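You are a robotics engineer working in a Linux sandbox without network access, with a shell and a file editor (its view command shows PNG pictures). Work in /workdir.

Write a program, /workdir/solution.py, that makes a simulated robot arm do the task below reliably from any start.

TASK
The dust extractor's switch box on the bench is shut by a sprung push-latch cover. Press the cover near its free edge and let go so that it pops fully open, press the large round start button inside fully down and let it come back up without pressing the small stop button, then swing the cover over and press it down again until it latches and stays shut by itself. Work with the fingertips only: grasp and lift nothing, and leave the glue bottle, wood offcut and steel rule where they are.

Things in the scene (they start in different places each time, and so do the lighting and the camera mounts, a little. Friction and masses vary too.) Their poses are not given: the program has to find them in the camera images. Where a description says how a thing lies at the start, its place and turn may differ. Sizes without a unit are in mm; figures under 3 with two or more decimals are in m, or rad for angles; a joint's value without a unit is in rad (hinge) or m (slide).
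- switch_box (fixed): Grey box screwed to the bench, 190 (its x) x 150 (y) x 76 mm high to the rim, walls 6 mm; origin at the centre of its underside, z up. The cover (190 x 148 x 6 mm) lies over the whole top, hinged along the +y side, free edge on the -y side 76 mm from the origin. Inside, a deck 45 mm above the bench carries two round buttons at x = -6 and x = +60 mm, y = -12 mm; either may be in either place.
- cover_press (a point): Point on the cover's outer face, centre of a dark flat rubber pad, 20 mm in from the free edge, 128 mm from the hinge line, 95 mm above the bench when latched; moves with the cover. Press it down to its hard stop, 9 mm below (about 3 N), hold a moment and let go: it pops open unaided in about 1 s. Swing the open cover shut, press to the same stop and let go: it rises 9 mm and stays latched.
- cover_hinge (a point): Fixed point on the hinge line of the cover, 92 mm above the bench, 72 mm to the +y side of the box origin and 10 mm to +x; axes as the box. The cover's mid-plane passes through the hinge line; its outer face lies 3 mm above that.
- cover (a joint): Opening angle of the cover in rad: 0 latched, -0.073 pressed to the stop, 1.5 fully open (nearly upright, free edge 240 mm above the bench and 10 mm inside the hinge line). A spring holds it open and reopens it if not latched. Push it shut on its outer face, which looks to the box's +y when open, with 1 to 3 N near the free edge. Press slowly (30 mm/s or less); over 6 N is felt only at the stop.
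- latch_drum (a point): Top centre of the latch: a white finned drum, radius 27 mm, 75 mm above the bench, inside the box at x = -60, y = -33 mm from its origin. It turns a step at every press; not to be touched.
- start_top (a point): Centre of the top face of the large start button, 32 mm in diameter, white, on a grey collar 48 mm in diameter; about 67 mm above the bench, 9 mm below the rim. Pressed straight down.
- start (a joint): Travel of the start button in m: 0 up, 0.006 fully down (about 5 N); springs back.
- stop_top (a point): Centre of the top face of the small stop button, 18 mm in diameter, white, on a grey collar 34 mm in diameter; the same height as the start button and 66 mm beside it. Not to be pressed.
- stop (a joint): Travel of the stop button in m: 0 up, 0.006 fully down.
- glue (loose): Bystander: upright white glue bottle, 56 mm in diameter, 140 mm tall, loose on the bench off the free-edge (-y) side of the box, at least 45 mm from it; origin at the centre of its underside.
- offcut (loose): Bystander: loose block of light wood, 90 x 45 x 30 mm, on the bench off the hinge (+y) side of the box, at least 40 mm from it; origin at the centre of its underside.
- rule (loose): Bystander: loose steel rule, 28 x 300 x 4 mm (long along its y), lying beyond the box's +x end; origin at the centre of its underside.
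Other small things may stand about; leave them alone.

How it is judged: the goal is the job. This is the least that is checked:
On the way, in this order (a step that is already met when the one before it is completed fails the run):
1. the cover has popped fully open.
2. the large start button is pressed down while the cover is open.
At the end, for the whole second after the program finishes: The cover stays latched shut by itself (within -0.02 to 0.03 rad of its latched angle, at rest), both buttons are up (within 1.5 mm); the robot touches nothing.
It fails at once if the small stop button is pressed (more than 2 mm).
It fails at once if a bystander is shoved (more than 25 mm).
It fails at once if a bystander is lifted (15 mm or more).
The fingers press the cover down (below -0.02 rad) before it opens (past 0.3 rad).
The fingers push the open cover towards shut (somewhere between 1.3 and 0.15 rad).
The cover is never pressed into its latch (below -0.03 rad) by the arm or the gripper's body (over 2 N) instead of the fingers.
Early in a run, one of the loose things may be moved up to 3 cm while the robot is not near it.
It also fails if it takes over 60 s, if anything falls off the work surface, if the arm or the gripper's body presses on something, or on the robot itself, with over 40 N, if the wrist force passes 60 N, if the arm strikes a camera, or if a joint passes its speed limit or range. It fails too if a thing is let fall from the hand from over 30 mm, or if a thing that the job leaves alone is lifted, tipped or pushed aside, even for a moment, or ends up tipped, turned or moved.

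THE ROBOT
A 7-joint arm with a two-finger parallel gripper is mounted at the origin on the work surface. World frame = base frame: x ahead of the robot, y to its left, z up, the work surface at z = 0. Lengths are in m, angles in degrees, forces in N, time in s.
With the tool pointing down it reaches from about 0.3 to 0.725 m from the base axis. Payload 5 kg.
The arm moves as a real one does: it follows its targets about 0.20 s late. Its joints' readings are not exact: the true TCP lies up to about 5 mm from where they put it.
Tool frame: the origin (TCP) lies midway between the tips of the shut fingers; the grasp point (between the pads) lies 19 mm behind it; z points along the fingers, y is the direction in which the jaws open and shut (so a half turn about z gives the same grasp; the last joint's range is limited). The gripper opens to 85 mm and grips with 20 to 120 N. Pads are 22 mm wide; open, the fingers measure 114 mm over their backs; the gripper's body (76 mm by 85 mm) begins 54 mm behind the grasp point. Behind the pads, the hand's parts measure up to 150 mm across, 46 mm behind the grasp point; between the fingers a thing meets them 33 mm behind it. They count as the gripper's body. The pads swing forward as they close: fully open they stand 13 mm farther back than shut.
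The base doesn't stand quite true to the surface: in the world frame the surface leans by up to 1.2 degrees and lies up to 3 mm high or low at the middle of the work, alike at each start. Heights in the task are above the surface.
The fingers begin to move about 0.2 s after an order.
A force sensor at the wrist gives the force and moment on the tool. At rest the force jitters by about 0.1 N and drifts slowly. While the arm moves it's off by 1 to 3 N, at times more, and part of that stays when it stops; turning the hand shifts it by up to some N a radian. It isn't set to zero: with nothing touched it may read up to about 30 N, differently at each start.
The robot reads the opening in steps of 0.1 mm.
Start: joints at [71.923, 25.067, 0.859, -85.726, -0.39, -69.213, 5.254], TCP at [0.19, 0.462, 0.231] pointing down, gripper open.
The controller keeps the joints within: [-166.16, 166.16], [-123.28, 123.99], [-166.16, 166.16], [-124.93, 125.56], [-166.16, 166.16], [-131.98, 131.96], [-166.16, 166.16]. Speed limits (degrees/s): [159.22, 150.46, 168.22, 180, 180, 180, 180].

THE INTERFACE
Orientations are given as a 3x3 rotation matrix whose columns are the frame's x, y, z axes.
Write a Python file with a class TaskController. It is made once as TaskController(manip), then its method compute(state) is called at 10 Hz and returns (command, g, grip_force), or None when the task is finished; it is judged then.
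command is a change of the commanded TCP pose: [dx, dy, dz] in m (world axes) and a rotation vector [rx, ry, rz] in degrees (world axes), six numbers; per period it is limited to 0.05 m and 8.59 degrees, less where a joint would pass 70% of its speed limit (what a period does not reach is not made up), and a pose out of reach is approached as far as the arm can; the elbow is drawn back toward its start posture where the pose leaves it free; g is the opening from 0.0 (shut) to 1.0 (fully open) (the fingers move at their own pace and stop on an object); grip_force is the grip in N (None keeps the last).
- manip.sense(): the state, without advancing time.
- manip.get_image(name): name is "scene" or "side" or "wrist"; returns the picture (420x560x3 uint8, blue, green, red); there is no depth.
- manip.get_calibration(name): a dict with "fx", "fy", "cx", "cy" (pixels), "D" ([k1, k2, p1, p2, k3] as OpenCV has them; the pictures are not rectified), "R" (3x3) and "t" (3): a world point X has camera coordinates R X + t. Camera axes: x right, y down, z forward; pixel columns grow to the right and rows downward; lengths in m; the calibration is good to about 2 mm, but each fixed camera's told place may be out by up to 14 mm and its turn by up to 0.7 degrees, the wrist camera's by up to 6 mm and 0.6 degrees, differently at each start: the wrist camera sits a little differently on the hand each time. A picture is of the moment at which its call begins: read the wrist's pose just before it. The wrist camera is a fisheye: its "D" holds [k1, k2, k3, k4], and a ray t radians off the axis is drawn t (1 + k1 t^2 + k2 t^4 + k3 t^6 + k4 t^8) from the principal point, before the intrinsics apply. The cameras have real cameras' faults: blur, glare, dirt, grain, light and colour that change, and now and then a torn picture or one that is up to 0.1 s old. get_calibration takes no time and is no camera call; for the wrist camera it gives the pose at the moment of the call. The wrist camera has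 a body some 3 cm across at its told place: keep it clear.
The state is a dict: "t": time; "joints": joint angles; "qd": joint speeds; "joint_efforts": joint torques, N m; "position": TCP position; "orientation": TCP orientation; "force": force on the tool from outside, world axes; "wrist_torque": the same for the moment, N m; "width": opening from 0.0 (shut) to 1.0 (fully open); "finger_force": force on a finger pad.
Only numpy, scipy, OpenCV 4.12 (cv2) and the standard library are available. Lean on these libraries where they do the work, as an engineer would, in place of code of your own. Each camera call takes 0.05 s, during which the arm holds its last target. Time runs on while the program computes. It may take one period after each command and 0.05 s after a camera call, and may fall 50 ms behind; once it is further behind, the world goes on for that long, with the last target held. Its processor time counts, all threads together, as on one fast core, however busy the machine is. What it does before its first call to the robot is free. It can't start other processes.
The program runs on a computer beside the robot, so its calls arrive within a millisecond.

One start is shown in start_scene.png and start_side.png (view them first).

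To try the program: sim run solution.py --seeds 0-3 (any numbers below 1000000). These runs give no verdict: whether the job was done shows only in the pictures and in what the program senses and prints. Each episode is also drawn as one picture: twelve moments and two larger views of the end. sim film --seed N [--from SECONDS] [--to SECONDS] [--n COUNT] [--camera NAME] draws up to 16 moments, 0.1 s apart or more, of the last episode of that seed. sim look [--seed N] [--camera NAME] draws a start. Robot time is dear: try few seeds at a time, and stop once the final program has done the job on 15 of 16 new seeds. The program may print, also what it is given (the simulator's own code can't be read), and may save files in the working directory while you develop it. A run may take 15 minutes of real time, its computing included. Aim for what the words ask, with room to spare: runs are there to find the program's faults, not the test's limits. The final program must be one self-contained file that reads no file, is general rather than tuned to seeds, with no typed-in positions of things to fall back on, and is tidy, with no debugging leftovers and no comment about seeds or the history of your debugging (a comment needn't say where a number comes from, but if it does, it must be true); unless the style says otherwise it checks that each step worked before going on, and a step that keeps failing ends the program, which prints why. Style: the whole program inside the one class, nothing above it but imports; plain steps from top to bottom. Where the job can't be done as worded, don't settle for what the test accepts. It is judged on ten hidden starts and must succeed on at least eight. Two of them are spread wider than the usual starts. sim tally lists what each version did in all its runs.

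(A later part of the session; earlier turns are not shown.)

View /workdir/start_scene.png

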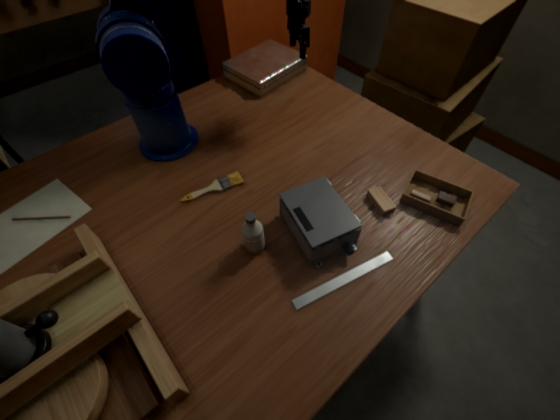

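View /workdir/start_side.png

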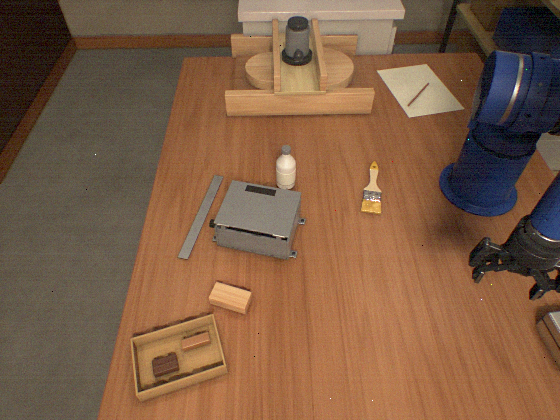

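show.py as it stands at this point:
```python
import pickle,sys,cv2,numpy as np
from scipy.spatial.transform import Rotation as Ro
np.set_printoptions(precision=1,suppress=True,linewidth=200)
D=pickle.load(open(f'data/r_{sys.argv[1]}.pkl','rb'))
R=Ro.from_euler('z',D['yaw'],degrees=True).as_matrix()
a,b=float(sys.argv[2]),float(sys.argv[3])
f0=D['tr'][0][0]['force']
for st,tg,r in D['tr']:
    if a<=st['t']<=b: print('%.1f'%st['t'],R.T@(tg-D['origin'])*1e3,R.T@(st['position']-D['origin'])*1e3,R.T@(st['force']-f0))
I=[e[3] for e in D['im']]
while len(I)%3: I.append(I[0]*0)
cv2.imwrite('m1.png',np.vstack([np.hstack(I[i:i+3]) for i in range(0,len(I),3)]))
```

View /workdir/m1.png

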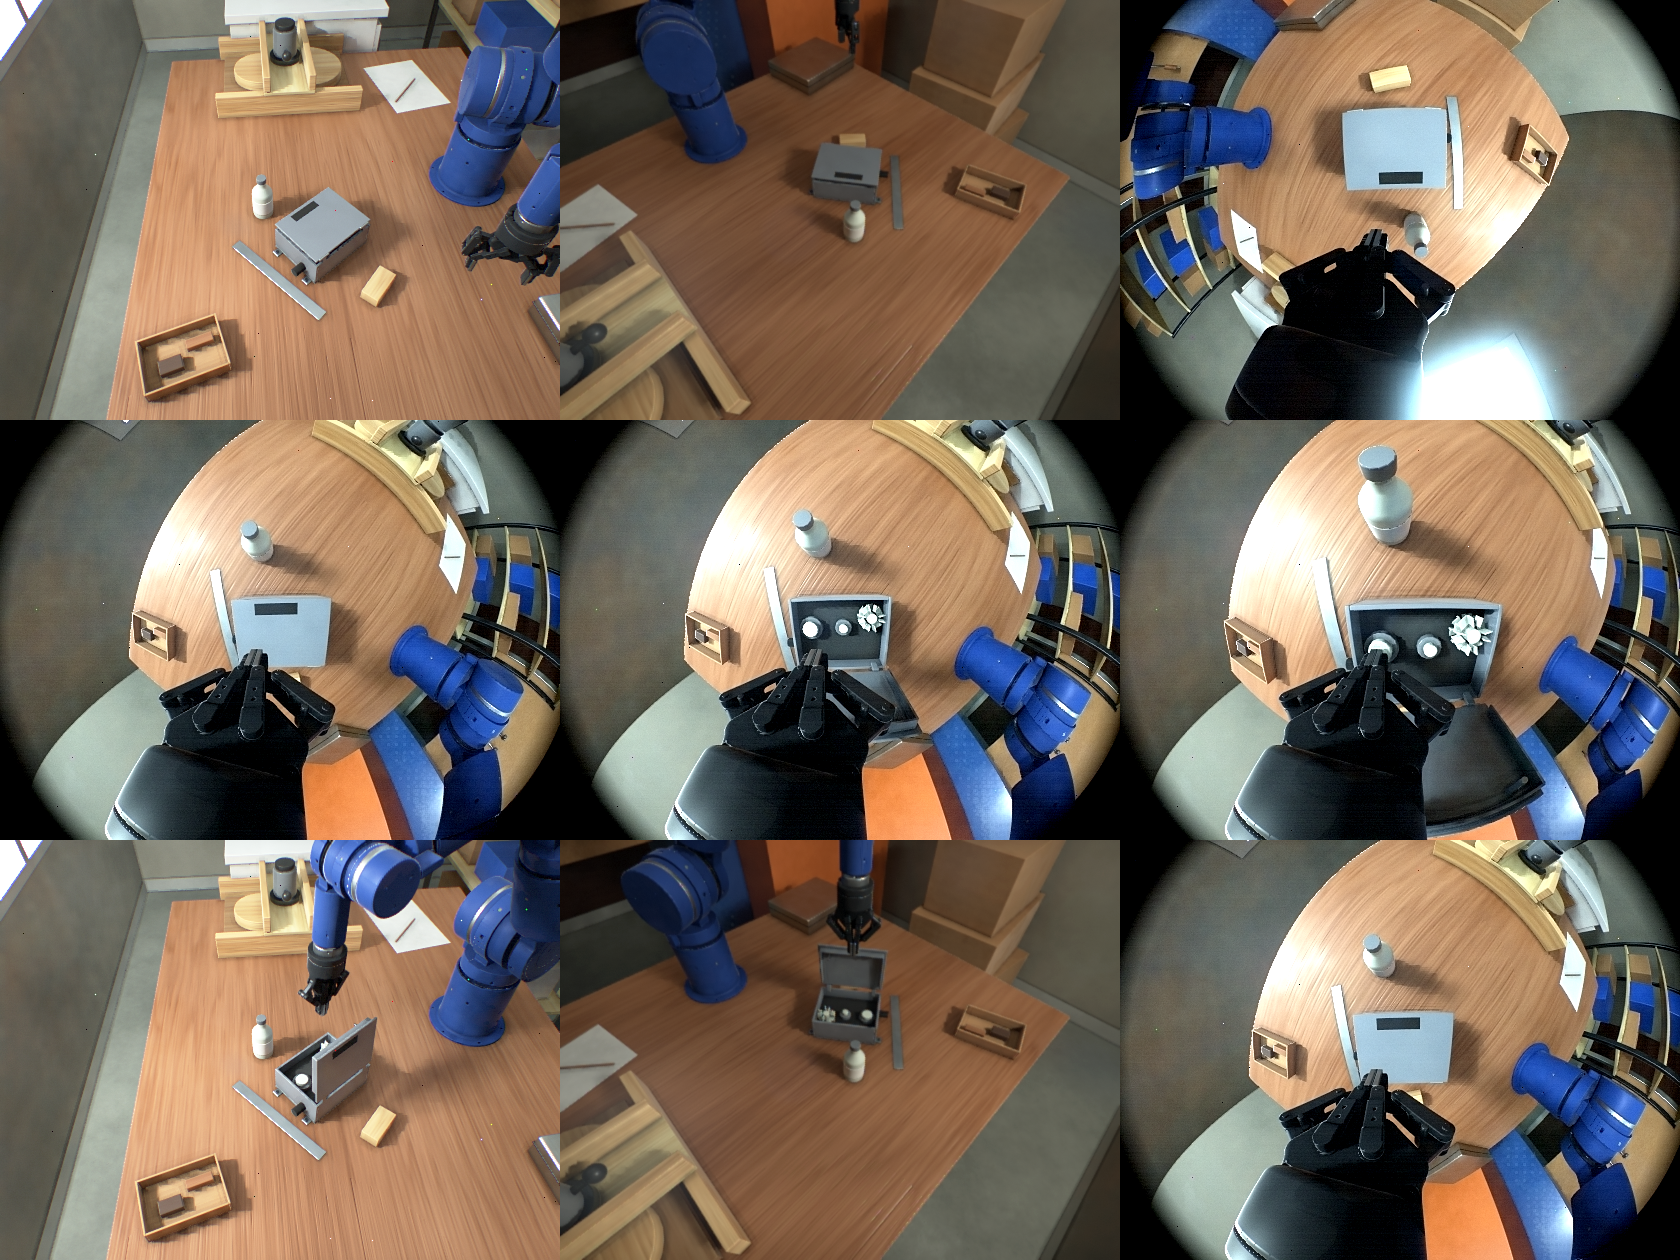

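```bash
cd /workdir; cat > solution.py <<'E'
import cv2
import numpy as np
from scipy.spatial.transform import Rotation


class TaskController:
    """Pops the switch box open, presses its start button and latches it shut again.

    The fingers stay shut and point down. Each step is a generator that yields one
    command per period. Lengths are in m, yaws in degrees, the cover's angle in rad.
    """

    # Places in the box's frame.
    PAD = np.array([0.010, -0.056, 0.095])
    HINGE = np.array([0.010, 0.072, 0.092])
    BUTTONS = np.array([[-0.006, -0.012, 0.067], [0.060, -0.012, 0.067]])
    EYE = np.array([0.010, -0.067, 0.345])  # the wrist camera, when it looks at the box
    ASIDE = np.array([0.010, -0.085, 0.180])  # fingertips clear of the cover's sweep and the bottle
    OVER_COVER = 0.275  # fingertip height that clears the open cover
    COVER_TRAVEL = 0.009
    BUTTON_TRAVEL = 0.006

    PERIOD = 0.1
    UP = np.array([0.0, 0.0, 1.0])
    TOUCH_FORCE = 1.3  # N: a spring is under the fingertips
    STOP_FORCE = 8.0  # N: more than the springs give, so a hard stop
    CREEP = 0.0022  # m/s: the stops are stiff and the arm lags, so they are met slowly
    GOOD_MATCH = 0.6
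    TRIES = 3

    class Failure(Exception):
        """A step could not be done."""

    def __init__(self, manip):
        self.manip = manip
        self.state = None
        self.target = self.hand_yaw = None  # the commanded pose
        self.origin = self.yaw = None  # the box's pose
        self.steps = self.job()

    def compute(self, state):
        self.state = state
        try:
            command = next(self.steps, None)
        except self.Failure as why:
            print(f"Giving up: {why}.")
            return None
        return None if command is None else (command, 0.0, 40.0)

    # The job

    def job(self):
        self.adopt_measured_pose()
        yield from self.find_box()
        yield from self.measure_box()
        button = yield from self.open_cover()
        yield from self.press_start(button)
        yield from self.shut_cover()
        print("Done: start button pressed and cover latched.")

    def find_box(self):
        """Find the box roughly, anywhere in front of the robot, with the fixed cameras."""
        middle = np.array([0.5, 0.0, self.PAD[2]])
        for _ in range(self.TRIES):
            score, pad, yaw = self.match_cover(
                ["scene", "side"], middle, 0.56, 0.004, np.arange(-180, 180, 6), slack=5)
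            if score > 0.45:  # enough if only one of the cameras sees it well
                self.place_box(pad, yaw)
                return
            yield from self.wait(0.5)
        raise self.Failure("the fixed cameras do not show the box")

    def measure_box(self):
        """Look from above twice, half a turn apart, so the camera's mounting error cancels.

        The hand ends with its camera on the free-edge side, away from the opening cover.
        """
        bearing = np.degrees(np.arctan2(self.origin[1], self.origin[0]))
        last_joint = (bearing - (self.yaw - 90) + 180) % 360 - 180
        pads, yaws = [], []
        for angle in (last_joint - np.copysign(180, last_joint), last_joint):
            yield from self.go_to_look(bearing - np.clip(angle, -150, 150))
            cover = yield from self.look_for(self.see_shut_cover)
            if cover is None:
                raise self.Failure("the wrist camera does not show the shut cover")
            pads.append(cover[0])
            yaws.append(cover[1])
        self.place_box(np.mean(pads, axis=0), np.mean(yaws))

    def open_cover(self):
        """Press the pad, get out of the cover's way, and return the start button's place."""
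        for _ in range(self.TRIES):
            yield from self.go(self.at(self.PAD) + 0.018 * self.UP)
            stop = yield from self.press(depth=0.045, speed=0.008)
            if stop is None:
                raise self.Failure("no hard stop was felt under the cover's pad")
            self.origin[2] = stop - (self.PAD[2] - self.COVER_TRAVEL)
            yield from self.stand_aside()
            button = yield from self.look_for(self.see_start_button)
            if button is not None:
                return button
            if self.see_shut_cover() is None:
                raise self.Failure("the cover is not shut, but the buttons cannot be told apart")
        raise self.Failure("the cover does not pop open")

    def press_start(self, button):
        """Press the button until it stops at the height of its full travel, and let it up."""
        top = self.at(button)
        yield from self.move(top + 0.09 * self.UP)
        for _ in range(self.TRIES):
            yield from self.go(top + 0.005 * self.UP)
            stop = yield from self.press(depth=0.017, speed=0.004)
            yield from self.move(top + 0.012 * self.UP, speed=0.025)
            if stop is not None and abs(top[2] - stop - self.BUTTON_TRAVEL) < 0.003:
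                return
        raise self.Failure("the start button does not go down its full travel")

    def shut_cover(self):
        """Reach over the open cover, swing it down, press it into its latch and check it."""
        behind = self.on_cover(1.7)
        for _ in range(self.TRIES):
            yield from self.move(self.raised(self.target), speed=0.15)
            yield from self.move(self.raised(behind))
            yield from self.go(behind)
            for angle in np.linspace(1.7, 0.1, 36):
                yield self.step_to(self.on_cover(angle))
            yield from self.move(self.at(self.PAD) - 0.004 * self.UP, speed=0.018)
            yield from self.wait(0.4)
            yield from self.press(depth=0.012, speed=self.CREEP)
            yield from self.move(self.at(self.PAD) + 0.008 * self.UP, speed=0.025)
            yield from self.stand_aside()
            if (yield from self.look_for(self.see_shut_cover)) is not None:
                return
        raise self.Failure("the cover does not stay latched")

    # Places

    @staticmethod
    def turn(yaw):
        return Rotation.from_euler("z", yaw, degrees=True).as_matrix()

    def place_box(self, pad, yaw):
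        self.origin, self.yaw = pad - self.turn(yaw) @ self.PAD, yaw

    def at(self, point):
        """A point of the box's frame, in the world."""
        return self.origin + self.turn(self.yaw) @ point

    def raised(self, point):
        return np.array([point[0], point[1], self.origin[2] + self.OVER_COVER])

    def on_cover(self, angle):
        """Where the TCP is when the fingertips' leading edge holds the cover at this angle."""
        along = np.array([0.0, -np.cos(angle), np.sin(angle)])
        outward = np.array([0.0, np.sin(angle), np.cos(angle)])
        half_finger = np.array([0.0, 0.011, 0.0])
        return self.at(self.HINGE + 0.132 * along + 0.003 * outward + half_finger)

    # Moving

    def adopt_measured_pose(self):
        x_axis = np.array(self.state["orientation"])[:, 0]
        yaw = np.degrees(np.arctan2(x_axis[1], x_axis[0]))
        near = 0.0 if self.hand_yaw is None else self.hand_yaw
        self.hand_yaw = near + (yaw - near + 180) % 360 - 180
        self.target = np.array(self.state["position"])

    def step_to(self, point, spin=0.0):
        step = point - self.target
        self.target = np.array(point)
        self.hand_yaw += spin
        return [*step, 0.0, 0.0, spin]

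    def wait(self, seconds):
        for _ in range(round(seconds / self.PERIOD)):
            yield self.step_to(self.target)

    def move(self, goal, hand_yaw=None, speed=0.12):
        """Command a straight line with a soft start and end, at this mean speed."""
        start = self.target
        spin = 0.0 if hand_yaw is None else hand_yaw - self.hand_yaw
        seconds = max(np.linalg.norm(goal - start) / speed, abs(spin) / 55, 0.4)
        shares = (1 - np.cos(np.linspace(0, np.pi, int(np.ceil(seconds / self.PERIOD)) + 1))) / 2
        for before, after in zip(shares, shares[1:]):
            yield self.step_to(start + after * (goal - start), (after - before) * spin)

    def go(self, goal, hand_yaw=None, speed=0.12):
        """Move, come to rest, and make up for any part of the way the arm did not follow."""
        hand_yaw = self.hand_yaw if hand_yaw is None else hand_yaw
        for _ in range(self.TRIES):
            yield from self.move(goal, hand_yaw, speed)
            yield from self.wait(0.7)
            if np.linalg.norm(self.state["position"] - goal) < 0.004:
                return
            yield from self.wait(0.5)
            self.adopt_measured_pose()
        raise self.Failure(f"the arm cannot reach {np.round(goal, 3)}")

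    def go_to_look(self, hand_yaw):
        """Bring the wrist camera to its viewpoint over the box."""
        lens = self.manip.get_calibration("wrist")
        offset = -np.transpose(lens["R"]) @ lens["t"] - self.manip.sense()["position"]
        goal = self.at(self.EYE) - self.turn(hand_yaw - self.hand_yaw) @ offset
        yield from self.go(goal, hand_yaw, speed=0.2)

    def stand_aside(self):
        """Leave the cover free for long enough to spring open, then look down on the box."""
        yield from self.move(self.at(self.ASIDE), speed=0.2)
        yield from self.wait(1.4)
        yield from self.go_to_look(self.hand_yaw)

    def press(self, depth, speed):
        """Go down to a hard stop, hold and ease off. Return its height, or None if there is none."""
        unloaded = []
        for _ in range(3):
            yield from self.wait(self.PERIOD)
            unloaded.append(self.state["force"][2])
        start = self.target
        while start[2] - self.target[2] < depth:
            step = speed * self.PERIOD * self.UP
            force = self.state["force"][2] - np.mean(unloaded)
            if force > self.TOUCH_FORCE:
                step = self.CREEP * self.PERIOD * self.UP
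            if force > self.STOP_FORCE:
                yield self.step_to(self.target + step)
                yield from self.wait(0.4)
                stop = self.state["position"][2]
                yield from self.move(self.target + 0.003 * self.UP, speed=0.006)
                return stop
            yield self.step_to(self.target - step)
        yield from self.move(start, speed=0.03)
        return None

    # Seeing

    def look_for(self, see):
        """Look until the thing is seen; return None if it is not."""
        for _ in range(self.TRIES):
            seen = see()
            if seen is not None:
                return seen
            yield from self.wait(0.2)
        return None

    def see_shut_cover(self):
        """The pad's place and the box's yaw if the cover is seen lying flat, else None."""
        score, pad, yaw = self.match_cover(
            ["wrist"], self.at(self.PAD), 0.18, 0.001, self.yaw + np.arange(-7, 8))
        return (pad, yaw) if score > self.GOOD_MATCH else None

    def see_start_button(self):
        """The large button's place in the box if both buttons are clearly seen, else None."""
        pixel = 0.001
        middle = self.BUTTONS.mean(axis=0)
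        view = self.top_view("wrist", self.at(middle), self.yaw, 0.072, pixel).sum(axis=2)
        view = view[34:-34]  # leaves 15 mm of play around the pattern
        y, x = np.mgrid[-23:24, -57:58] * pixel
        scores = []
        for large, small in (self.BUTTONS - middle, self.BUTTONS[::-1] - middle):
            pattern = (np.hypot(x - large[0], y) < 0.016) | (np.hypot(x - small[0], y) < 0.009)
            scores.append(cv2.matchTemplate(view, np.float32(pattern), cv2.TM_CCOEFF_NORMED).max())
        if max(scores) < self.GOOD_MATCH or np.ptp(scores) < 0.1:
            return None
        return self.BUTTONS[np.argmax(scores)]

    def match_cover(self, cameras, centre, half, pixel, yaws, slack=1):
        """Search for a grey lid with a dark pad; return the score, the pad's place and the yaw.

        The cameras' scores are averaged, letting them disagree within `slack` pixels.
        The patterns' bounds are measured from the pad's centre.
        """
        views = []
        for camera in cameras:
            blue, green, red = cv2.split(self.top_view(camera, centre, 0.0, half, pixel))
            views.append(cv2.merge([blue + green + red, (blue - red) / (blue + red + 20)]))
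        outer, inner = (-0.120, 0.100, -0.036, 0.144), (-0.096, 0.076, -0.016, 0.100)
        lid = self.rectangle((-0.105, 0.085, -0.020, 0.128), outer, pixel)
        face = 1 - self.rectangle((-0.040, 0.040, -0.011, 0.011), inner, pixel)
        left, low = round((inner[0] - outer[0]) / pixel), round((inner[2] - outer[2]) / pixel)
        n = round(half / pixel)
        matches = []
        for yaw in yaws:
            warp = cv2.getRotationMatrix2D((n, n), float(yaw), 1)
            total = 0
            for view in views:
                light, greyness = cv2.split(
                    cv2.warpAffine(view, warp, view.shape[:2], borderMode=cv2.BORDER_REPLICATE))
                by_lid = cv2.matchTemplate(greyness, lid, cv2.TM_CCOEFF_NORMED)
                by_pad = cv2.matchTemplate(light[low:, left:], face, cv2.TM_CCOEFF_NORMED)
                both = 0.3 * by_lid + 0.7 * by_pad[:by_lid.shape[0], :by_lid.shape[1]]
                total = total + cv2.dilate(both, np.ones((slack, slack))) / len(views)
            _, score, _, (column, row) = cv2.minMaxLoc(total)
            shift = [(column - n) * pixel - outer[0], (row - n) * pixel - outer[2], 0.0]
            matches.append((score, centre + self.turn(yaw) @ shift, float(yaw)))
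        return max(matches, key=lambda match: match[0])

    @staticmethod
    def rectangle(shape, frame, pixel):
        """A soft-edged rectangle drawn in a frame, both given as (x min, x max, y min, y max)."""
        profiles = []
        for i in (2, 0):
            places = np.arange(frame[i], frame[i + 1] + pixel / 2, pixel)
            inside = np.minimum(places - shape[i], shape[i + 1] - places)
            profiles.append(np.clip(inside / pixel + 0.5, 0, 1))
        return np.float32(np.outer(*profiles))

    def top_view(self, camera, centre, yaw, half, pixel):
        """A camera's picture mapped onto a level square; columns run along x and rows along y."""
        lens = self.manip.get_calibration(camera)
        image = np.median([self.manip.get_image(camera) for _ in range(3)], axis=0)
        n = round(half / pixel)
        y, x = np.mgrid[-n:n + 1, -n:n + 1] * pixel
        points = centre + np.dstack([x, y, np.zeros_like(x)]) @ self.turn(yaw).T
        rays = (points @ np.transpose(lens["R"]) + lens["t"]).reshape(-1, 1, 3)
        matrix = np.array([[lens["fx"], 0, lens["cx"]], [0, lens["fy"], lens["cy"]], [0, 0, 1]])
        model = cv2.fisheye if camera == "wrist" else cv2
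        pixels = model.projectPoints(rays, np.zeros(3), np.zeros(3), matrix, np.array(lens["D"]))[0]
        return cv2.remap(np.float32(image), np.float32(pixels.reshape(*x.shape, 2)), None, cv2.INTER_LINEAR)
E
cat > wrap.txt <<'E'

import pickle, time as _t
np.set_printoptions(precision=4, suppress=True, linewidth=200)
_Base = TaskController
class _M:
    def __init__(s, m): s.m = m; s.log = []
    def sense(s): return s.m.sense()
    def get_calibration(s, n): return s.m.get_calibration(n)
    def get_image(s, n):
        st = s.m.sense(); c = s.m.get_calibration(n); im = s.m.get_image(n); s.log.append((n, st, c, im)); return im
class TaskController(_Base):
    def __init__(s, m):
        s._m = _M(m); s._tr = []; s._id = int(_t.time()*1000) % 10**9; _Base.__init__(s, s._m)
    def match_cover(s,*a,**k):
        r=_Base.match_cover(s,*a,**k); print('%.1f'%s.state['t'],a[0],'%.2f'%r[0],r[1],r[2],'j7 %.0f'%s.state['joints'][6]); return r
    def see_start_button(s):
        o=cv2.matchTemplate
        def f(*a):
            r=o(*a); m=cv2.minMaxLoc(r); print('  btn %.2f'%m[1],np.array(m[3])-15); return r
        cv2.matchTemplate=f
        r=_Base.see_start_button(s); cv2.matchTemplate=o; print('  ',r); return r
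    def adopt_measured_pose(s):
        if s.target is not None: print('RESYNC',s.state['t'],s.state['position']-s.target)
        _Base.adopt_measured_pose(s)
    def press(s,**k):
        n=len(s._tr); r=yield from _Base.press(s,**k)
        F=[e[0]['force'][2] for e in s._tr[n:]]
        print('%.1f'%s.state['t'],'press stop',None if r is None else round(1e3*(r-s.origin[2]),1),'peak %.1f'%(max(F)-F[1]),'took',len(F)/10); return r
    def compute(s, st):
        r = _Base.compute(s, st)
        s._tr.append((st, np.array(s.target), r))
        if r is None:
            pickle.dump(dict(im=s._m.log[::3], tr=s._tr, origin=s.origin, yaw=s.yaw), open(f'data/r_{s._id}.pkl', 'wb'))
            print('log', s._id)
        return r
E
cat solution.py wrap.txt > dev.py; sim run dev.py --seeds 2-4
```

```text
seed 2: ran (50.35 s, 1.25 s of it while the program computed)
  peaks (forces smoothed over 0.04 s; joint_speed as a share of its limit): {'wrist_N': 21.75, 'joint_speed': 0.49}
  printed:
    0.0 ['scene', 'side'] 0.92 [ 0.636 -0.064  0.095] 0.0 j7 5
    5.4 ['wrist'] 0.94 [ 0.6287 -0.0789  0.095 ] -1.0 j7 -98
    9.8 ['wrist'] 0.96 [ 0.6219 -0.0678  0.095 ] -1.0 j7 93
    20.1 press stop 82.0 peak 18.5 took 8.1
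      btn 0.46 [-2  3]
      btn 0.92 [-3  5]
       [ 0.06  -0.012  0.067]
    31.3 press stop 60.5 peak 12.3 took 5.8
    45.0 press stop 85.9 peak 14.8 took 4.2
    48.8 ['wrist'] 0.96 [ 0.6234 -0.0673  0.091 ] -1.0 j7 98
    Done: start button pressed and cover latched.
    log 217510623
seed 3: ran (49.97 s, 1.67 s of it while the program computed)
  peaks (forces smoothed over 0.04 s; joint_speed as a share of its limit): {'wrist_N': 27.96, 'joint_speed': 0.49}
  printed:
    0.0 ['scene', 'side'] 0.91 [ 0.5662 -0.0592  0.095 ] -6.0 j7 5
    5.5 ['wrist'] 0.97 [ 0.5696 -0.0514  0.095 ] -3.0 j7 -96
    9.9 ['wrist'] 0.96 [ 0.5697 -0.0494  0.095 ] -3.0 j7 96
    20.0 press stop 82.4 peak 23.6 took 8.0
      btn 0.46 [ 1 -2]
      btn 0.89 [0 1]
       [ 0.06  -0.012  0.067]
    31.0 press stop 60.6 peak 10.6 took 5.6
    44.6 press stop 86.0 peak 13.4 took 4.1
    48.4 ['wrist'] 0.97 [ 0.5697 -0.0494  0.0914] -3.0 j7 105
    Done: start button pressed and cover latched.
    log 217510623
seed 4: ran (49.81 s, 1.41 s of it while the program computed)
  peaks (forces smoothed over 0.04 s; joint_speed as a share of its limit): {'wrist_N': 28.16, 'joint_speed': 0.48}
  printed:
    0.0 ['scene', 'side'] 0.90 [ 0.5174 -0.1085  0.095 ] -24.0 j7 5
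    5.2 ['wrist'] 0.95 [ 0.5241 -0.1106  0.095 ] -26.0 j7 -86
    9.5 ['wrist'] 0.95 [ 0.5241 -0.1085  0.095 ] -27.0 j7 106
    19.8 press stop 82.8 peak 24.7 took 8.0
      btn 0.43 [ 1 -3]
      btn 0.90 [ 0 -1]
       [ 0.06  -0.012  0.067]
    30.8 press stop 60.5 peak 11.8 took 5.7
    44.4 press stop 86.1 peak 11.8 took 4.1
    48.2 ['wrist'] 0.96 [ 0.525  -0.11    0.0918] -26.5 j7 115
    Done: start button pressed and cover latched.
    log 217510623
seed 2 drawn, picture: /workdir/pics/film_5_2.png
seed 3 drawn, picture: /workdir/pics/film_5_3.png
seed 4 drawn, picture: /workdir/pics/film_5_4.png
3 run
```

```bash
cd /workdir; python show.py 217510623 9.5 50 | awk 'NR%2==0'; sim film --seed 4 --from 19.5 --to 22 --n 16 --camera scene;  sim film --seed 4 --from 33 --to 41 --n 16 --camera scene
```

```text
9.6 [ 43.9  20.2 206.4] [ 43.2  21.6 204.4] [-0.8 -0.3 -0.3]
9.8 [ 43.2  18.7 204.6] [ 42.5  20.3 206.5] [-0.7 -0.  -0.1]
10.4 [ 38.1   7.1 191. ] [ 43.9  19.6 205.9] [-0.7  0.2  0.2]
10.6 [ 29.4 -12.5 168.1] [ 41.   13.7 197.4] [-0.1  0.7 -0.4]
10.8 [ 19.9 -33.7 143.1] [ 33.8  -2.7 179. ] [-1.  -0.5  0.1]
11.0 [ 12.7 -50.  124.1] [ 24.6 -22.8 154.8] [-0.7  0.4  0.6]
11.2 [ 10. -56. 117.] [ 15.8 -42.1 133.5] [-1.1 -0.5  0.2]
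11.4 [ 10. -56. 117.] [ 11.2 -54.7 122.3] [-0.7 -0.4  0. ]
11.6 [ 10. -56. 117.] [ 10.6 -54.9 118. ] [-0.9  0.6 -0.1]
11.8 [ 10. -56. 117.] [  9.8 -55.1 116. ] [-0.6  0.1  0. ]
12.0 [ 10. -56. 117.] [ 10.2 -55.6 117.3] [-0.8 -0.1  0.1]
12.2 [ 10. -56. 117.] [ 10.2 -55.6 117.6] [-0.5  0.  -0.1]
12.4 [ 10.  -56.  115.4] [ 10.2 -55.7 117.4] [-0.6  0.1 -0.1]
12.6 [ 10.  -56.  113.8] [ 10.2 -55.7 116.6] [-1.  -0.1  0.4]
12.8 [ 10.  -56.  112.2] [ 10.1 -55.7 114.9] [-0.5  0.5  0.2]
13.0 [ 10.  -56.  110.6] [ 10.2 -55.7 113.4] [-0.8  0.2  0.3]
13.2 [ 10. -56. 109.] [ 10.2 -55.7 111.8] [-1.   0.2 -0.1]
13.4 [ 10.  -56.  107.4] [ 10.2 -55.7 110.4] [-0.8  0.1  0. ]
13.6 [ 10.  -56.  105.8] [ 10.3 -55.7 109. ] [-0.6  0.1  0.1]
13.8 [ 10.  -56.  104.2] [ 10.4 -55.7 107.7] [-0.7  0.1  0. ]
14.0 [ 10.  -56.  102.6] [ 10.6 -55.7 106.5] [-0.8  0.2  0. ]
14.2 [ 10. -56. 101.] [ 10.8 -55.7 105.4] [-0.8  0.3  0. ]
14.4 [ 10.  -56.   99.4] [ 11.  -55.7 104.3] [-0.6  0.1  0.4]
14.6 [ 10.  -56.   97.8] [ 10.9 -55.8 102.6] [-1.   0.7  0.4]
14.8 [ 10.  -56.   96.2] [ 10.2 -55.7  99.1] [-0.9  0.1 -0.1]
15.0 [ 10.  -56.   94.6] [ 10.2 -55.7  97.5] [-1.   0.   0.3]
15.2 [ 10. -56.  93.] [ 10.2 -55.7  95.9] [-1.1  0.3  0.2]
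15.4 [ 10.  -56.   92.5] [ 10.2 -55.7  94.4] [-1.1  0.4  2.7]
15.6 [ 10.  -56.   92.1] [ 10.2 -55.7  93.3] [-1.2  0.1  2.7]
15.8 [ 10.  -56.   91.6] [ 10.2 -55.7  92.8] [-1.2 -0.   2.6]
16.0 [ 10.  -56.   91.2] [ 10.2 -55.7  92.4] [-1.3 -0.1  2.5]
16.2 [ 10.  -56.   90.8] [ 10.2 -55.7  92. ] [-1.  -0.2  2.5]
16.4 [ 10.  -56.   90.3] [ 10.2 -55.7  91.6] [-1.3 -0.2  2.3]
16.6 [ 10.  -56.   89.9] [ 10.2 -55.7  91.3] [-1.5 -0.3  2.5]
16.8 [ 10.  -56.   89.4] [ 10.2 -55.7  90.9] [-1.9 -0.4  2.4]
17.0 [ 10. -56.  89.] [ 10.2 -55.7  89.7] [-0.6 -0.5  2.7]
17.2 [ 10.  -56.   88.6] [ 10.1 -55.7  89.4] [-0.6 -0.4  2.7]
17.4 [ 10.  -56.   88.1] [ 10.1 -55.7  89.1] [-0.6 -0.6  2.4]
17.6 [ 10.  -56.   87.7] [ 10.1 -55.7  88.8] [-0.8 -0.5  2.7]
17.8 [ 10.  -56.   87.2] [ 10.2 -55.7  88.5] [-1.  -0.1  2.7]
18.0 [ 10.  -56.   86.8] [ 10.2 -55.7  88.2] [-1.8 -0.3  2.7]
18.2 [ 10.  -56.   86.4] [ 10.2 -55.7  88. ] [-1.9  0.4  2.8]
18.4 [ 10.  -56.   85.9] [ 10.2 -55.6  86.8] [-1.2  0.4  3.2]
18.6 [ 10.  -56.   85.5] [ 10.2 -55.6  86.5] [-1.6  0.9  5. ]
18.8 [ 10. -56.  85.] [ 10.2 -55.6  86.3] [-2.   1.   6.3]
19.0 [ 10. -56.  85.] [ 10.2 -55.6  86.1] [-3.   1.4  9.7]
19.2 [ 10. -56.  85.] [ 10.2 -55.6  86.1] [-4.2  1.7 13. ]
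19.4 [ 10. -56.  85.] [ 10.2 -55.6  86. ] [-4.4  1.9 14.3]
19.6 [ 10.  -56.   85.8] [ 10.2 -55.6  86. ] [-5.1  2.4 15.8]
19.8 [ 10.  -56.   87.3] [ 10.3 -55.6  86. ] [-6.2  2.2 17.2]
20.0 [ 10. -56.  88.] [ 10.3 -55.6  85.9] [-7.5  2.2 18.4]
20.2 [ 10.  -66.  119.8] [ 10.4 -55.6  85.9] [-8.9  2.4 19.7]
20.4 [ 10.  -82.2 171.2] [  5.3 -58.5  92.8] [-0.5  1.9  0.5]
20.6 [ 10. -85. 180.] [  7.9 -73.8 138.5] [-1.   1.5  0.7]
20.8 [ 10. -85. 180.] [  9.8 -83.4 169.3] [-1.1 -0.3  0.6]
21.0 [ 10. -85. 180.] [  9.1 -84.  175.7] [-0.9  0.8  0.5]
21.2 [ 10. -85. 180.] [  9.9 -83.9 178.9] [-1.2  0.6  0. ]
21.4 [ 10. -85. 180.] [ 10.1 -84.5 180.1] [-0.9 -0.  -0.3]
21.6 [ 10. -85. 180.] [ 10.1 -84.8 180.3] [-0.7  0.2 -0.1]
21.8 [ 10. -85. 180.] [ 10.2 -84.7 180.5] [-0.6 -0.1 -0.1]
22.0 [ 11.5 -78.6 181.5] [ 10.3 -84.7 180.6] [-0.8  0.1 -0.3]
22.2 [ 21.5 -37.1 191.2] [ 10.  -84.5 181. ] [-0.8 -1.  -0.6]
22.4 [ 31.4   4.4 201. ] [ 17.  -60.9 189.4] [-2.1 -0.8 -0.3]
22.6 [ 33.   10.8 202.5] [ 29.8 -13.2 204.9] [-0.2  0.1  1.7]
22.8 [ 33.   10.8 202.5] [ 33.6   9.7 205.3] [-0.9  0.8 -0.2]
23.0 [ 33.   10.8 202.5] [ 32.7   9.7 202.9] [-0.9  0.2 -0. ]
23.2 [ 33.   10.8 202.5] [ 33.    9.6 203.3] [-1.   0.1  0.2]
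23.6 [ 42.3   2.9 186.8] [ 33.3  11.1 203.3] [-0.4  0.2  0.8]
23.8 [ 57.4  -9.8 161.3] [ 36.   10.1 196.9] [-0.9  0.8  2. ]
24.0 [ 60.  -12.  153.8] [ 50.2  -1.4 171.8] [-1.4 -0.5 -0.2]
24.2 [ 60.  -12.  130.8] [ 57.7 -11.3 154.5] [-0.5 -0.6  0.3]
24.4 [ 60.  -12.   98.2] [ 64.7  -9.8 146.3] [-0.8  0.1  1.1]
24.6 [ 60.  -12.   75.2] [ 61.8 -10.4 114.2] [ 0.1  0.2 -0.4]
24.8 [ 60. -12.  72.] [ 60.7 -12.6  85.6] [-0.6 -0.  -0.9]
25.0 [ 60. -12.  72.] [ 60.  -12.3  73.8] [-0.9  0.8 -0.3]
25.2 [ 60. -12.  72.] [ 60.7 -11.7  73.3] [-0.8  0.3 -0. ]
25.4 [ 60. -12.  72.] [ 60.6 -12.   73.2] [-0.8  0.3  0. ]
25.6 [ 60. -12.  72.] [ 60.5 -12.1  73.2] [-1.1  0.1  0.1]
25.8 [ 60.  -12.   71.6] [ 60.5 -12.2  73.2] [-1.1  0.1  0.1]
26.0 [ 60.  -12.   70.8] [ 60.  -11.9  72. ] [-0.7 -0.  -0.2]
26.2 [ 60. -12.  70.] [ 60.6 -11.8  71.7] [-0.7 -0.   0.2]
26.4 [ 60.  -12.   69.2] [ 60.  -11.8  70.7] [-0.9 -0.1 -0. ]
26.6 [ 60.  -12.   68.4] [ 60.2 -11.8  70.1] [-0.8 -0.   0.1]
26.8 [ 60.  -12.   67.6] [ 60.5 -11.8  69.5] [-1.1 -0.4  0.3]
27.0 [ 60.  -12.   66.8] [ 59.8 -11.4  68.3] [-1.3  0.3  0. ]
27.2 [ 60. -12.  66.] [ 60.1 -11.5  67.6] [-0.7 -0.  -0.1]
27.4 [ 60.  -12.   65.2] [ 60.4 -11.5  67. ] [-1.2  0.2 -0.1]
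27.6 [ 60.  -12.   64.8] [ 60.3 -11.5  66.1] [ 0.4 -0.1  1.8]
27.8 [ 60.  -12.   64.3] [ 60.3 -11.5  65.6] [0.2 0.1 2.2]
28.0 [ 60.  -12.   63.9] [ 60.3 -11.5  65.2] [-0.7  0.7  2.4]
28.2 [ 60.  -12.   63.4] [ 60.2 -11.5  64.6] [1.7 0.4 2.6]
28.4 [ 60. -12.  63.] [ 60.2 -11.5  64.2] [1.3 1.1 3. ]
28.6 [ 60.  -12.   62.6] [ 60.2 -11.5  63.8] [0.3 1.7 3. ]
28.8 [ 60.  -12.   62.1] [ 60.2 -11.5  63.2] [1.7 2.2 3.7]
29.0 [ 60.  -12.   61.7] [ 60.1 -11.6  62.8] [1.9 2.4 3.9]
29.2 [ 60.  -12.   61.2] [ 60.1 -11.6  62.5] [-0.4 -0.2  4. ]
29.4 [ 60.  -12.   60.8] [ 60.1 -11.6  62. ] [-0.4 -0.7  4.3]
29.6 [ 60.  -12.   60.4] [ 60.1 -11.6  61.5] [ 0.5 -2.3  4.9]
29.8 [ 60.  -12.   59.9] [ 60.1 -11.5  61.1] [-0.4 -2.8  4.7]
30.0 [ 60.  -12.   59.5] [ 60.1 -11.5  60.7] [-1.5 -3.8  5. ]
30.2 [ 60.  -12.   59.5] [ 60.1 -11.5  60.5] [-3.4 -3.7  9.7]
30.4 [ 60.  -12.   59.5] [ 60.2 -11.5  60.5] [-3.8 -3.3 12.4]
30.6 [ 60.  -12.   59.5] [ 60.2 -11.5  60.5] [-4.1 -3.5 12.4]
30.8 [ 60.  -12.   60.2] [ 60.2 -11.5  60.5] [-4.  -3.3 12. ]
31.0 [ 60.  -12.   61.7] [ 60.2 -11.5  60.5] [-4.  -3.7 11.9]
31.2 [ 60.  -12.   62.5] [ 60.2 -11.5  60.5] [-4.2 -3.5 12.4]
31.4 [ 60.  -12.   65.6] [ 60.2 -11.5  60.5] [-3.8 -3.5 12.2]
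31.6 [ 60.  -12.   72.6] [ 60.2 -11.5  60.5] [-4.2 -3.5 12. ]
31.8 [ 60.  -12.   78.2] [ 58.6 -11.6  60.8] [3.3 0.3 4.3]
32.0 [ 60.  -12.   81.5] [ 57.  -12.8  69.3] [-0.8  0.2 -0.5]
32.2 [ 60.  -12.  100.4] [ 59.4 -13.6  79.1] [-0.3  0.7 -0.5]
32.4 [ 60.  -12.  134.5] [ 59.  -12.4  90.8] [-0.9  1.2 -0.5]
32.6 [ 60. -12. 177.] [ 60.2 -10.2 119.7] [-1.2 -0.5 -0.2]
32.8 [ 60.  -12.  219.5] [ 60.3  -9.3 158.8] [-0.  -0.2 -0. ]
33.0 [ 60.  -12.  253.6] [ 60.6  -8.6 201.9] [-1.1  0.  -0.4]
33.2 [ 60.  -12.  272.5] [ 61.   -8.5 240.3] [ 0.1 -0.3 -0.5]
33.4 [ 59.   -9.7 275. ] [ 61.2  -8.1 266.5] [-1.   0.7  0.3]
33.6 [ 51.4   7.8 275. ] [ 60.5  -8.8 275.4] [-1.2  0.5 -0.4]
33.8 [ 38.6  37.3 275. ] [ 54.5  -3.1 274.7] [-1.8 -0.8  0. ]
34.0 [ 24.6  69.4 275. ] [ 43.6  22.7 275.8] [-0.8 -0.9 -0.4]
34.2 [ 14.   93.9 275. ] [ 30.2  54.  276.6] [-0.6  0.6  0.6]
34.4 [ 10. 103. 275.] [ 18.5  83.  276.8] [-1.9  0.6  0.2]
34.6 [ 10.  103.  256.9] [ 11.7  99.7 276. ] [-1.6  1.3  0. ]
34.8 [ 10.  103.  227.5] [ 11.6 103.2 267.6] [-0.  -0.6  1.3]
35.0 [ 10.  103.  222.5] [ 11.  102.  246.4] [-1.6  1.2  0.3]
35.2 [ 10.  103.  222.5] [ 10.1 102.4 228.4] [-0.8  0.4 -0.2]
35.4 [ 10.  103.  222.5] [ 10.6 103.4 224.1] [-1.1  0.4  0.1]
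35.6 [ 10.  103.  222.5] [ 10.4 103.3 223.9] [-1.   0.   0.1]
35.8 [ 10.   97.  223.3] [ 10.3 103.3 223.4] [-0.6  0.2  0.3]
36.0 [ 10.  85. 224.] [  9.9 103.1 222.7] [-0.3  0.3  0.5]
36.2 [ 10.   72.9 223.6] [  9.   93.9 220.8] [-0.6  1.   0.4]
36.4 [ 10.   60.9 222.2] [  9.6  78.5 220.6] [-0.4  0.5 -0.6]
36.6 [ 10.   49.1 219.6] [ 10.1  66.9 222.8] [-0.7  2.2 -1.1]
36.8 [ 10.   37.6 216. ] [ 10.2  54.9 221.1] [-0.1  2.6 -0.2]
37.0 [ 10.   26.5 211.3] [ 10.3  43.1 218.2] [-0.1  2.8 -0.8]
37.2 [ 10.   15.8 205.7] [ 10.3  31.9 215. ] [-0.8  1.6 -0.9]
37.4 [ 10.    5.7 199.1] [ 10.7  20.9 211.6] [-1.5  3.1 -0.5]
37.6 [ 10.   -3.7 191.6] [ 11.   10.3 206.1] [-0.7  0.3  2.9]
37.8 [ 10.  -12.5 183.2] [ 10.4   0.5 196.1] [-0.   0.9  2.6]
38.0 [ 10.  -20.4 174.1] [ 10.3  -8.4 187.6] [-0.8  0.2  3.2]
38.2 [ 10.  -27.5 164.3] [ 10.2 -16.7 178.9] [-0.7  0.6  2.3]
38.4 [ 10.  -33.6 154. ] [ 10.2 -24.1 169.3] [-0.5 -0.2  2.8]
38.6 [ 10.  -38.8 143.1] [ 10.2 -30.6 159.1] [-0.4 -0.   3.2]
38.8 [ 10.  -42.9 131.7] [ 10.2 -36.2 148.4] [-1.2 -0.4  2.5]
39.0 [ 10.  -46.  120.1] [ 10.1 -40.8 137.3] [-1.4 -1.3  2.4]
39.2 [ 10.  -48.  108.2] [ 10.1 -44.3 125.8] [-1.6 -1.1  2.8]
39.4 [ 10.  -48.7 106.8] [ 10.1 -46.7 114. ] [-1.2 -1.4  3. ]
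39.6 [ 10.  -50.4 103.1] [ 10.  -47.5 108.1] [-1.  -0.7  2. ]
39.8 [ 10.  -52.6  98.4] [ 10.3 -48.2 105.7] [-1.6  2.5  2.4]
40.0 [ 10.  -54.6  94. ] [ 10.4 -50.5 101. ] [-0.8  2.6  2.1]
40.2 [ 10.  -55.8  91.3] [ 10.1 -52.9  96.2] [-0.5  2.2  2.2]
40.4 [ 10. -56.  91.] [ 10.  -54.4  92.8] [-0.4  2.4  2.2]
40.6 [ 10. -56.  91.] [ 10.  -55.   91.6] [-1.   2.7  2. ]
40.8 [ 10. -56.  91.] [ 10.1 -55.5  91.6] [-1.4  2.6  2.5]
41.0 [ 10. -56.  91.] [ 10.1 -55.6  91.6] [-1.4  2.4  2.4]
41.2 [ 10.  -56.   90.6] [ 10.2 -55.7  91.6] [-1.6  2.2  2.5]
41.4 [ 10.  -56.   90.1] [ 10.2 -55.8  91.6] [-2.   2.2  2.2]
41.6 [ 10.  -56.   89.7] [ 10.2 -55.9  90.6] [-1.3  1.9  2.2]
41.8 [ 10.  -56.   89.2] [ 10.2 -55.9  90.2] [-0.7  2.5  2.5]
42.0 [ 10.  -56.   88.8] [ 10.2 -55.9  90. ] [-0.6  2.9  2.7]
42.2 [ 10.  -56.   88.4] [ 10.3 -56.1  90.1] [-1.9  2.5  2.6]
42.4 [ 10.  -56.   87.9] [ 10.2 -56.1  88.8] [-1.2  2.1  2.8]
42.6 [ 10.  -56.   87.5] [ 10.1 -56.1  88.4] [0.7 1.1 2.9]
42.8 [ 10. -56.  87.] [ 10.2 -56.1  88.4] [-0.7  1.1  2.9]
43.0 [ 10.  -56.   86.6] [ 10.3 -56.3  88.2] [-1.4  2.5  3.1]
43.2 [ 10.  -56.   86.2] [ 10.  -56.8  86.9] [1.8 0.6 2.8]
43.4 [ 10.  -56.   85.7] [ 10.1 -56.8  86.9] [0.8 0.6 2.7]
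43.6 [ 10.  -56.   85.3] [ 10.2 -56.8  86.9] [-1.3  0.7  2.8]
43.8 [ 10.  -56.   84.8] [ 10.1 -56.7  86. ] [ 1.  -0.1  9.2]
44.0 [ 10.  -56.   85.1] [ 10.1 -56.7  85.9] [-1.  -2.4 16.1]
44.2 [ 10.  -56.   85.1] [ 10.2 -56.6  85.9] [-1.6 -2.9 15.8]
44.4 [ 10.  -56.   85.3] [ 10.2 -56.6  85.9] [-1.3 -2.8 15.6]
44.6 [ 10.  -56.   86.6] [ 10.2 -56.6  85.9] [-1.3 -2.9 15.8]
44.8 [ 10.  -56.   87.9] [ 10.2 -56.6  85.9] [-1.3 -2.7 15.7]
45.0 [ 10.  -56.   89.1] [ 10.2 -56.6  85.9] [-1.4 -2.9 15.6]
45.2 [ 10.  -56.   95.5] [ 10.2 -56.6  85.9] [-1.5 -3.  15.6]
45.4 [ 10. -56. 102.] [  9.8 -56.6  86. ] [ 9.5 -2.8 11.5]
45.6 [ 10.  -58.8 110.4] [  6.3 -57.2  91.4] [-2.2  1.4  0.9]
45.8 [ 10.  -75.  153.4] [  8.6 -58.2 104.2] [-2.1  0.5 -0.5]
46.0 [ 10. -85. 180.] [  9.  -66.5 133.1] [-1.  -0.5  0.1]
46.2 [ 10. -85. 180.] [ 11.7 -80.4 171. ] [-0.9  0.2  1.6]
46.4 [ 10. -85. 180.] [ 10.2 -83.3 179.3] [-1.1  0.   0.2]
46.6 [ 10. -85. 180.] [  9.9 -83.2 179.9] [-0.8 -0.1 -0.4]
46.8 [ 10. -85. 180.] [ 10.  -84.3 180.1] [-0.9  0.2 -0. ]
47.0 [ 10. -85. 180.] [ 10.  -84.6 180.1] [-0.9  0.3 -0.2]
47.2 [ 10. -85. 180.] [ 10.1 -84.6 180.1] [-0.8  0.1 -0.3]
47.4 [ 10. -85. 180.] [ 10.1 -84.7 180.1] [-0.9  0.3 -0.1]
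47.6 [ 15.7 -61.  185.6] [ 10.2 -84.7 180.1] [-1.   0.  -0.1]
47.8 [ 27.1 -13.1 196.8] [ 11.7 -78.7 183.3] [-2.  -1.5 -0.5]
48.0 [ 32.8  10.8 202.5] [ 23.5 -36.2 197. ] [-1.1 -0.4 -0.8]
48.2 [ 32.8  10.8 202.5] [ 33.2   3.2 207.8] [-0.9  1.1  0.1]
48.4 [ 32.8  10.8 202.5] [ 32.6  10.  203.2] [-0.8  0.1 -0.2]
48.6 [ 32.8  10.8 202.5] [ 32.9   9.7 203.2] [-0.6  0.2 -0.3]
48.8 [ 32.8  10.8 202.5] [ 33.    9.7 203.3] [-0.8  0.2  0.1]
picture: /workdir/pics/part_0_4.png
picture: /workdir/pics/part_1_4.png
```

View /workdir/pics/part_0_4.png

View /workdir/pics/part_1_4.png

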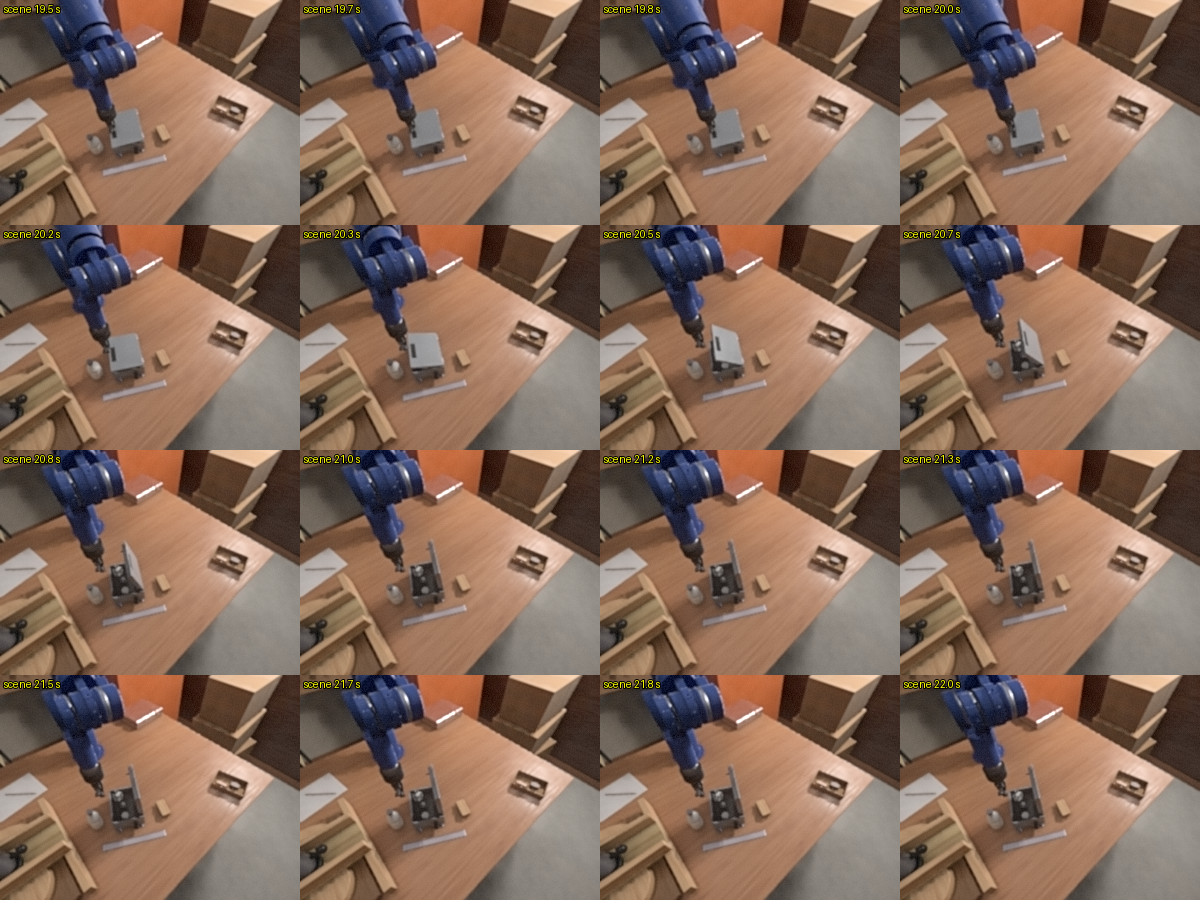

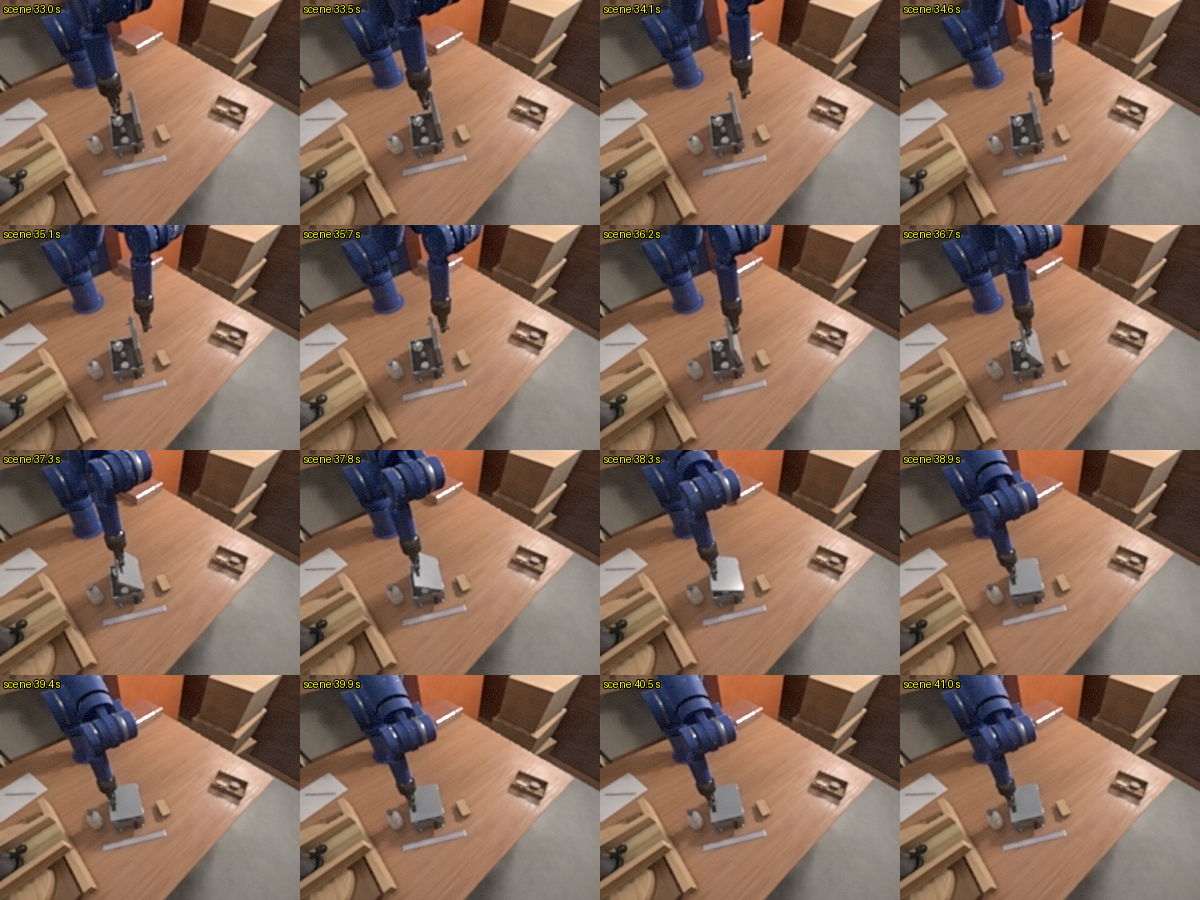

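```bash
cd /workdir; python - <<'E'
import pickle,glob,numpy as np
from scipy.spatial.transform import Rotation as Ro
A=[];B=[]
for f in glob.glob('data/r_*'):
  for st,_,_ in pickle.load(open(f,'rb'))['tr'][::5]:
    q=st['joints']*[1,1,1,-1,1,-1,1]
    R2=Ro.from_euler('ZY',q[:2],degrees=True);R4=R2*Ro.from_euler('ZY',q[2:4],degrees=True)
    A.append(np.c_[[0,0,1],R2.apply([0,0,1]),R4.apply([0,0,1]),st['orientation'][:,2]]);B.append(st['position'])
A=np.vstack(A);B=np.hstack(B);x=np.linalg.lstsq(A,B,rcond=None)[0];print(x,np.std(A@x-B))
for z in (.06,.1,.2,.22,.26,.275): print(z,np.sqrt((x[1]+x[2])**2-(z+x[3]-x[0])**2))
E
```

```text
[0.33949911 0.48122115 0.30263421 0.43158885] 0.022597037034457583
0.06 0.7689589914768659
0.1 0.7599544404538571
0.2 0.7274014050347825
0.22 0.7190474355303577
0.26 0.7003299476212623
0.275 0.6925852607494302
```

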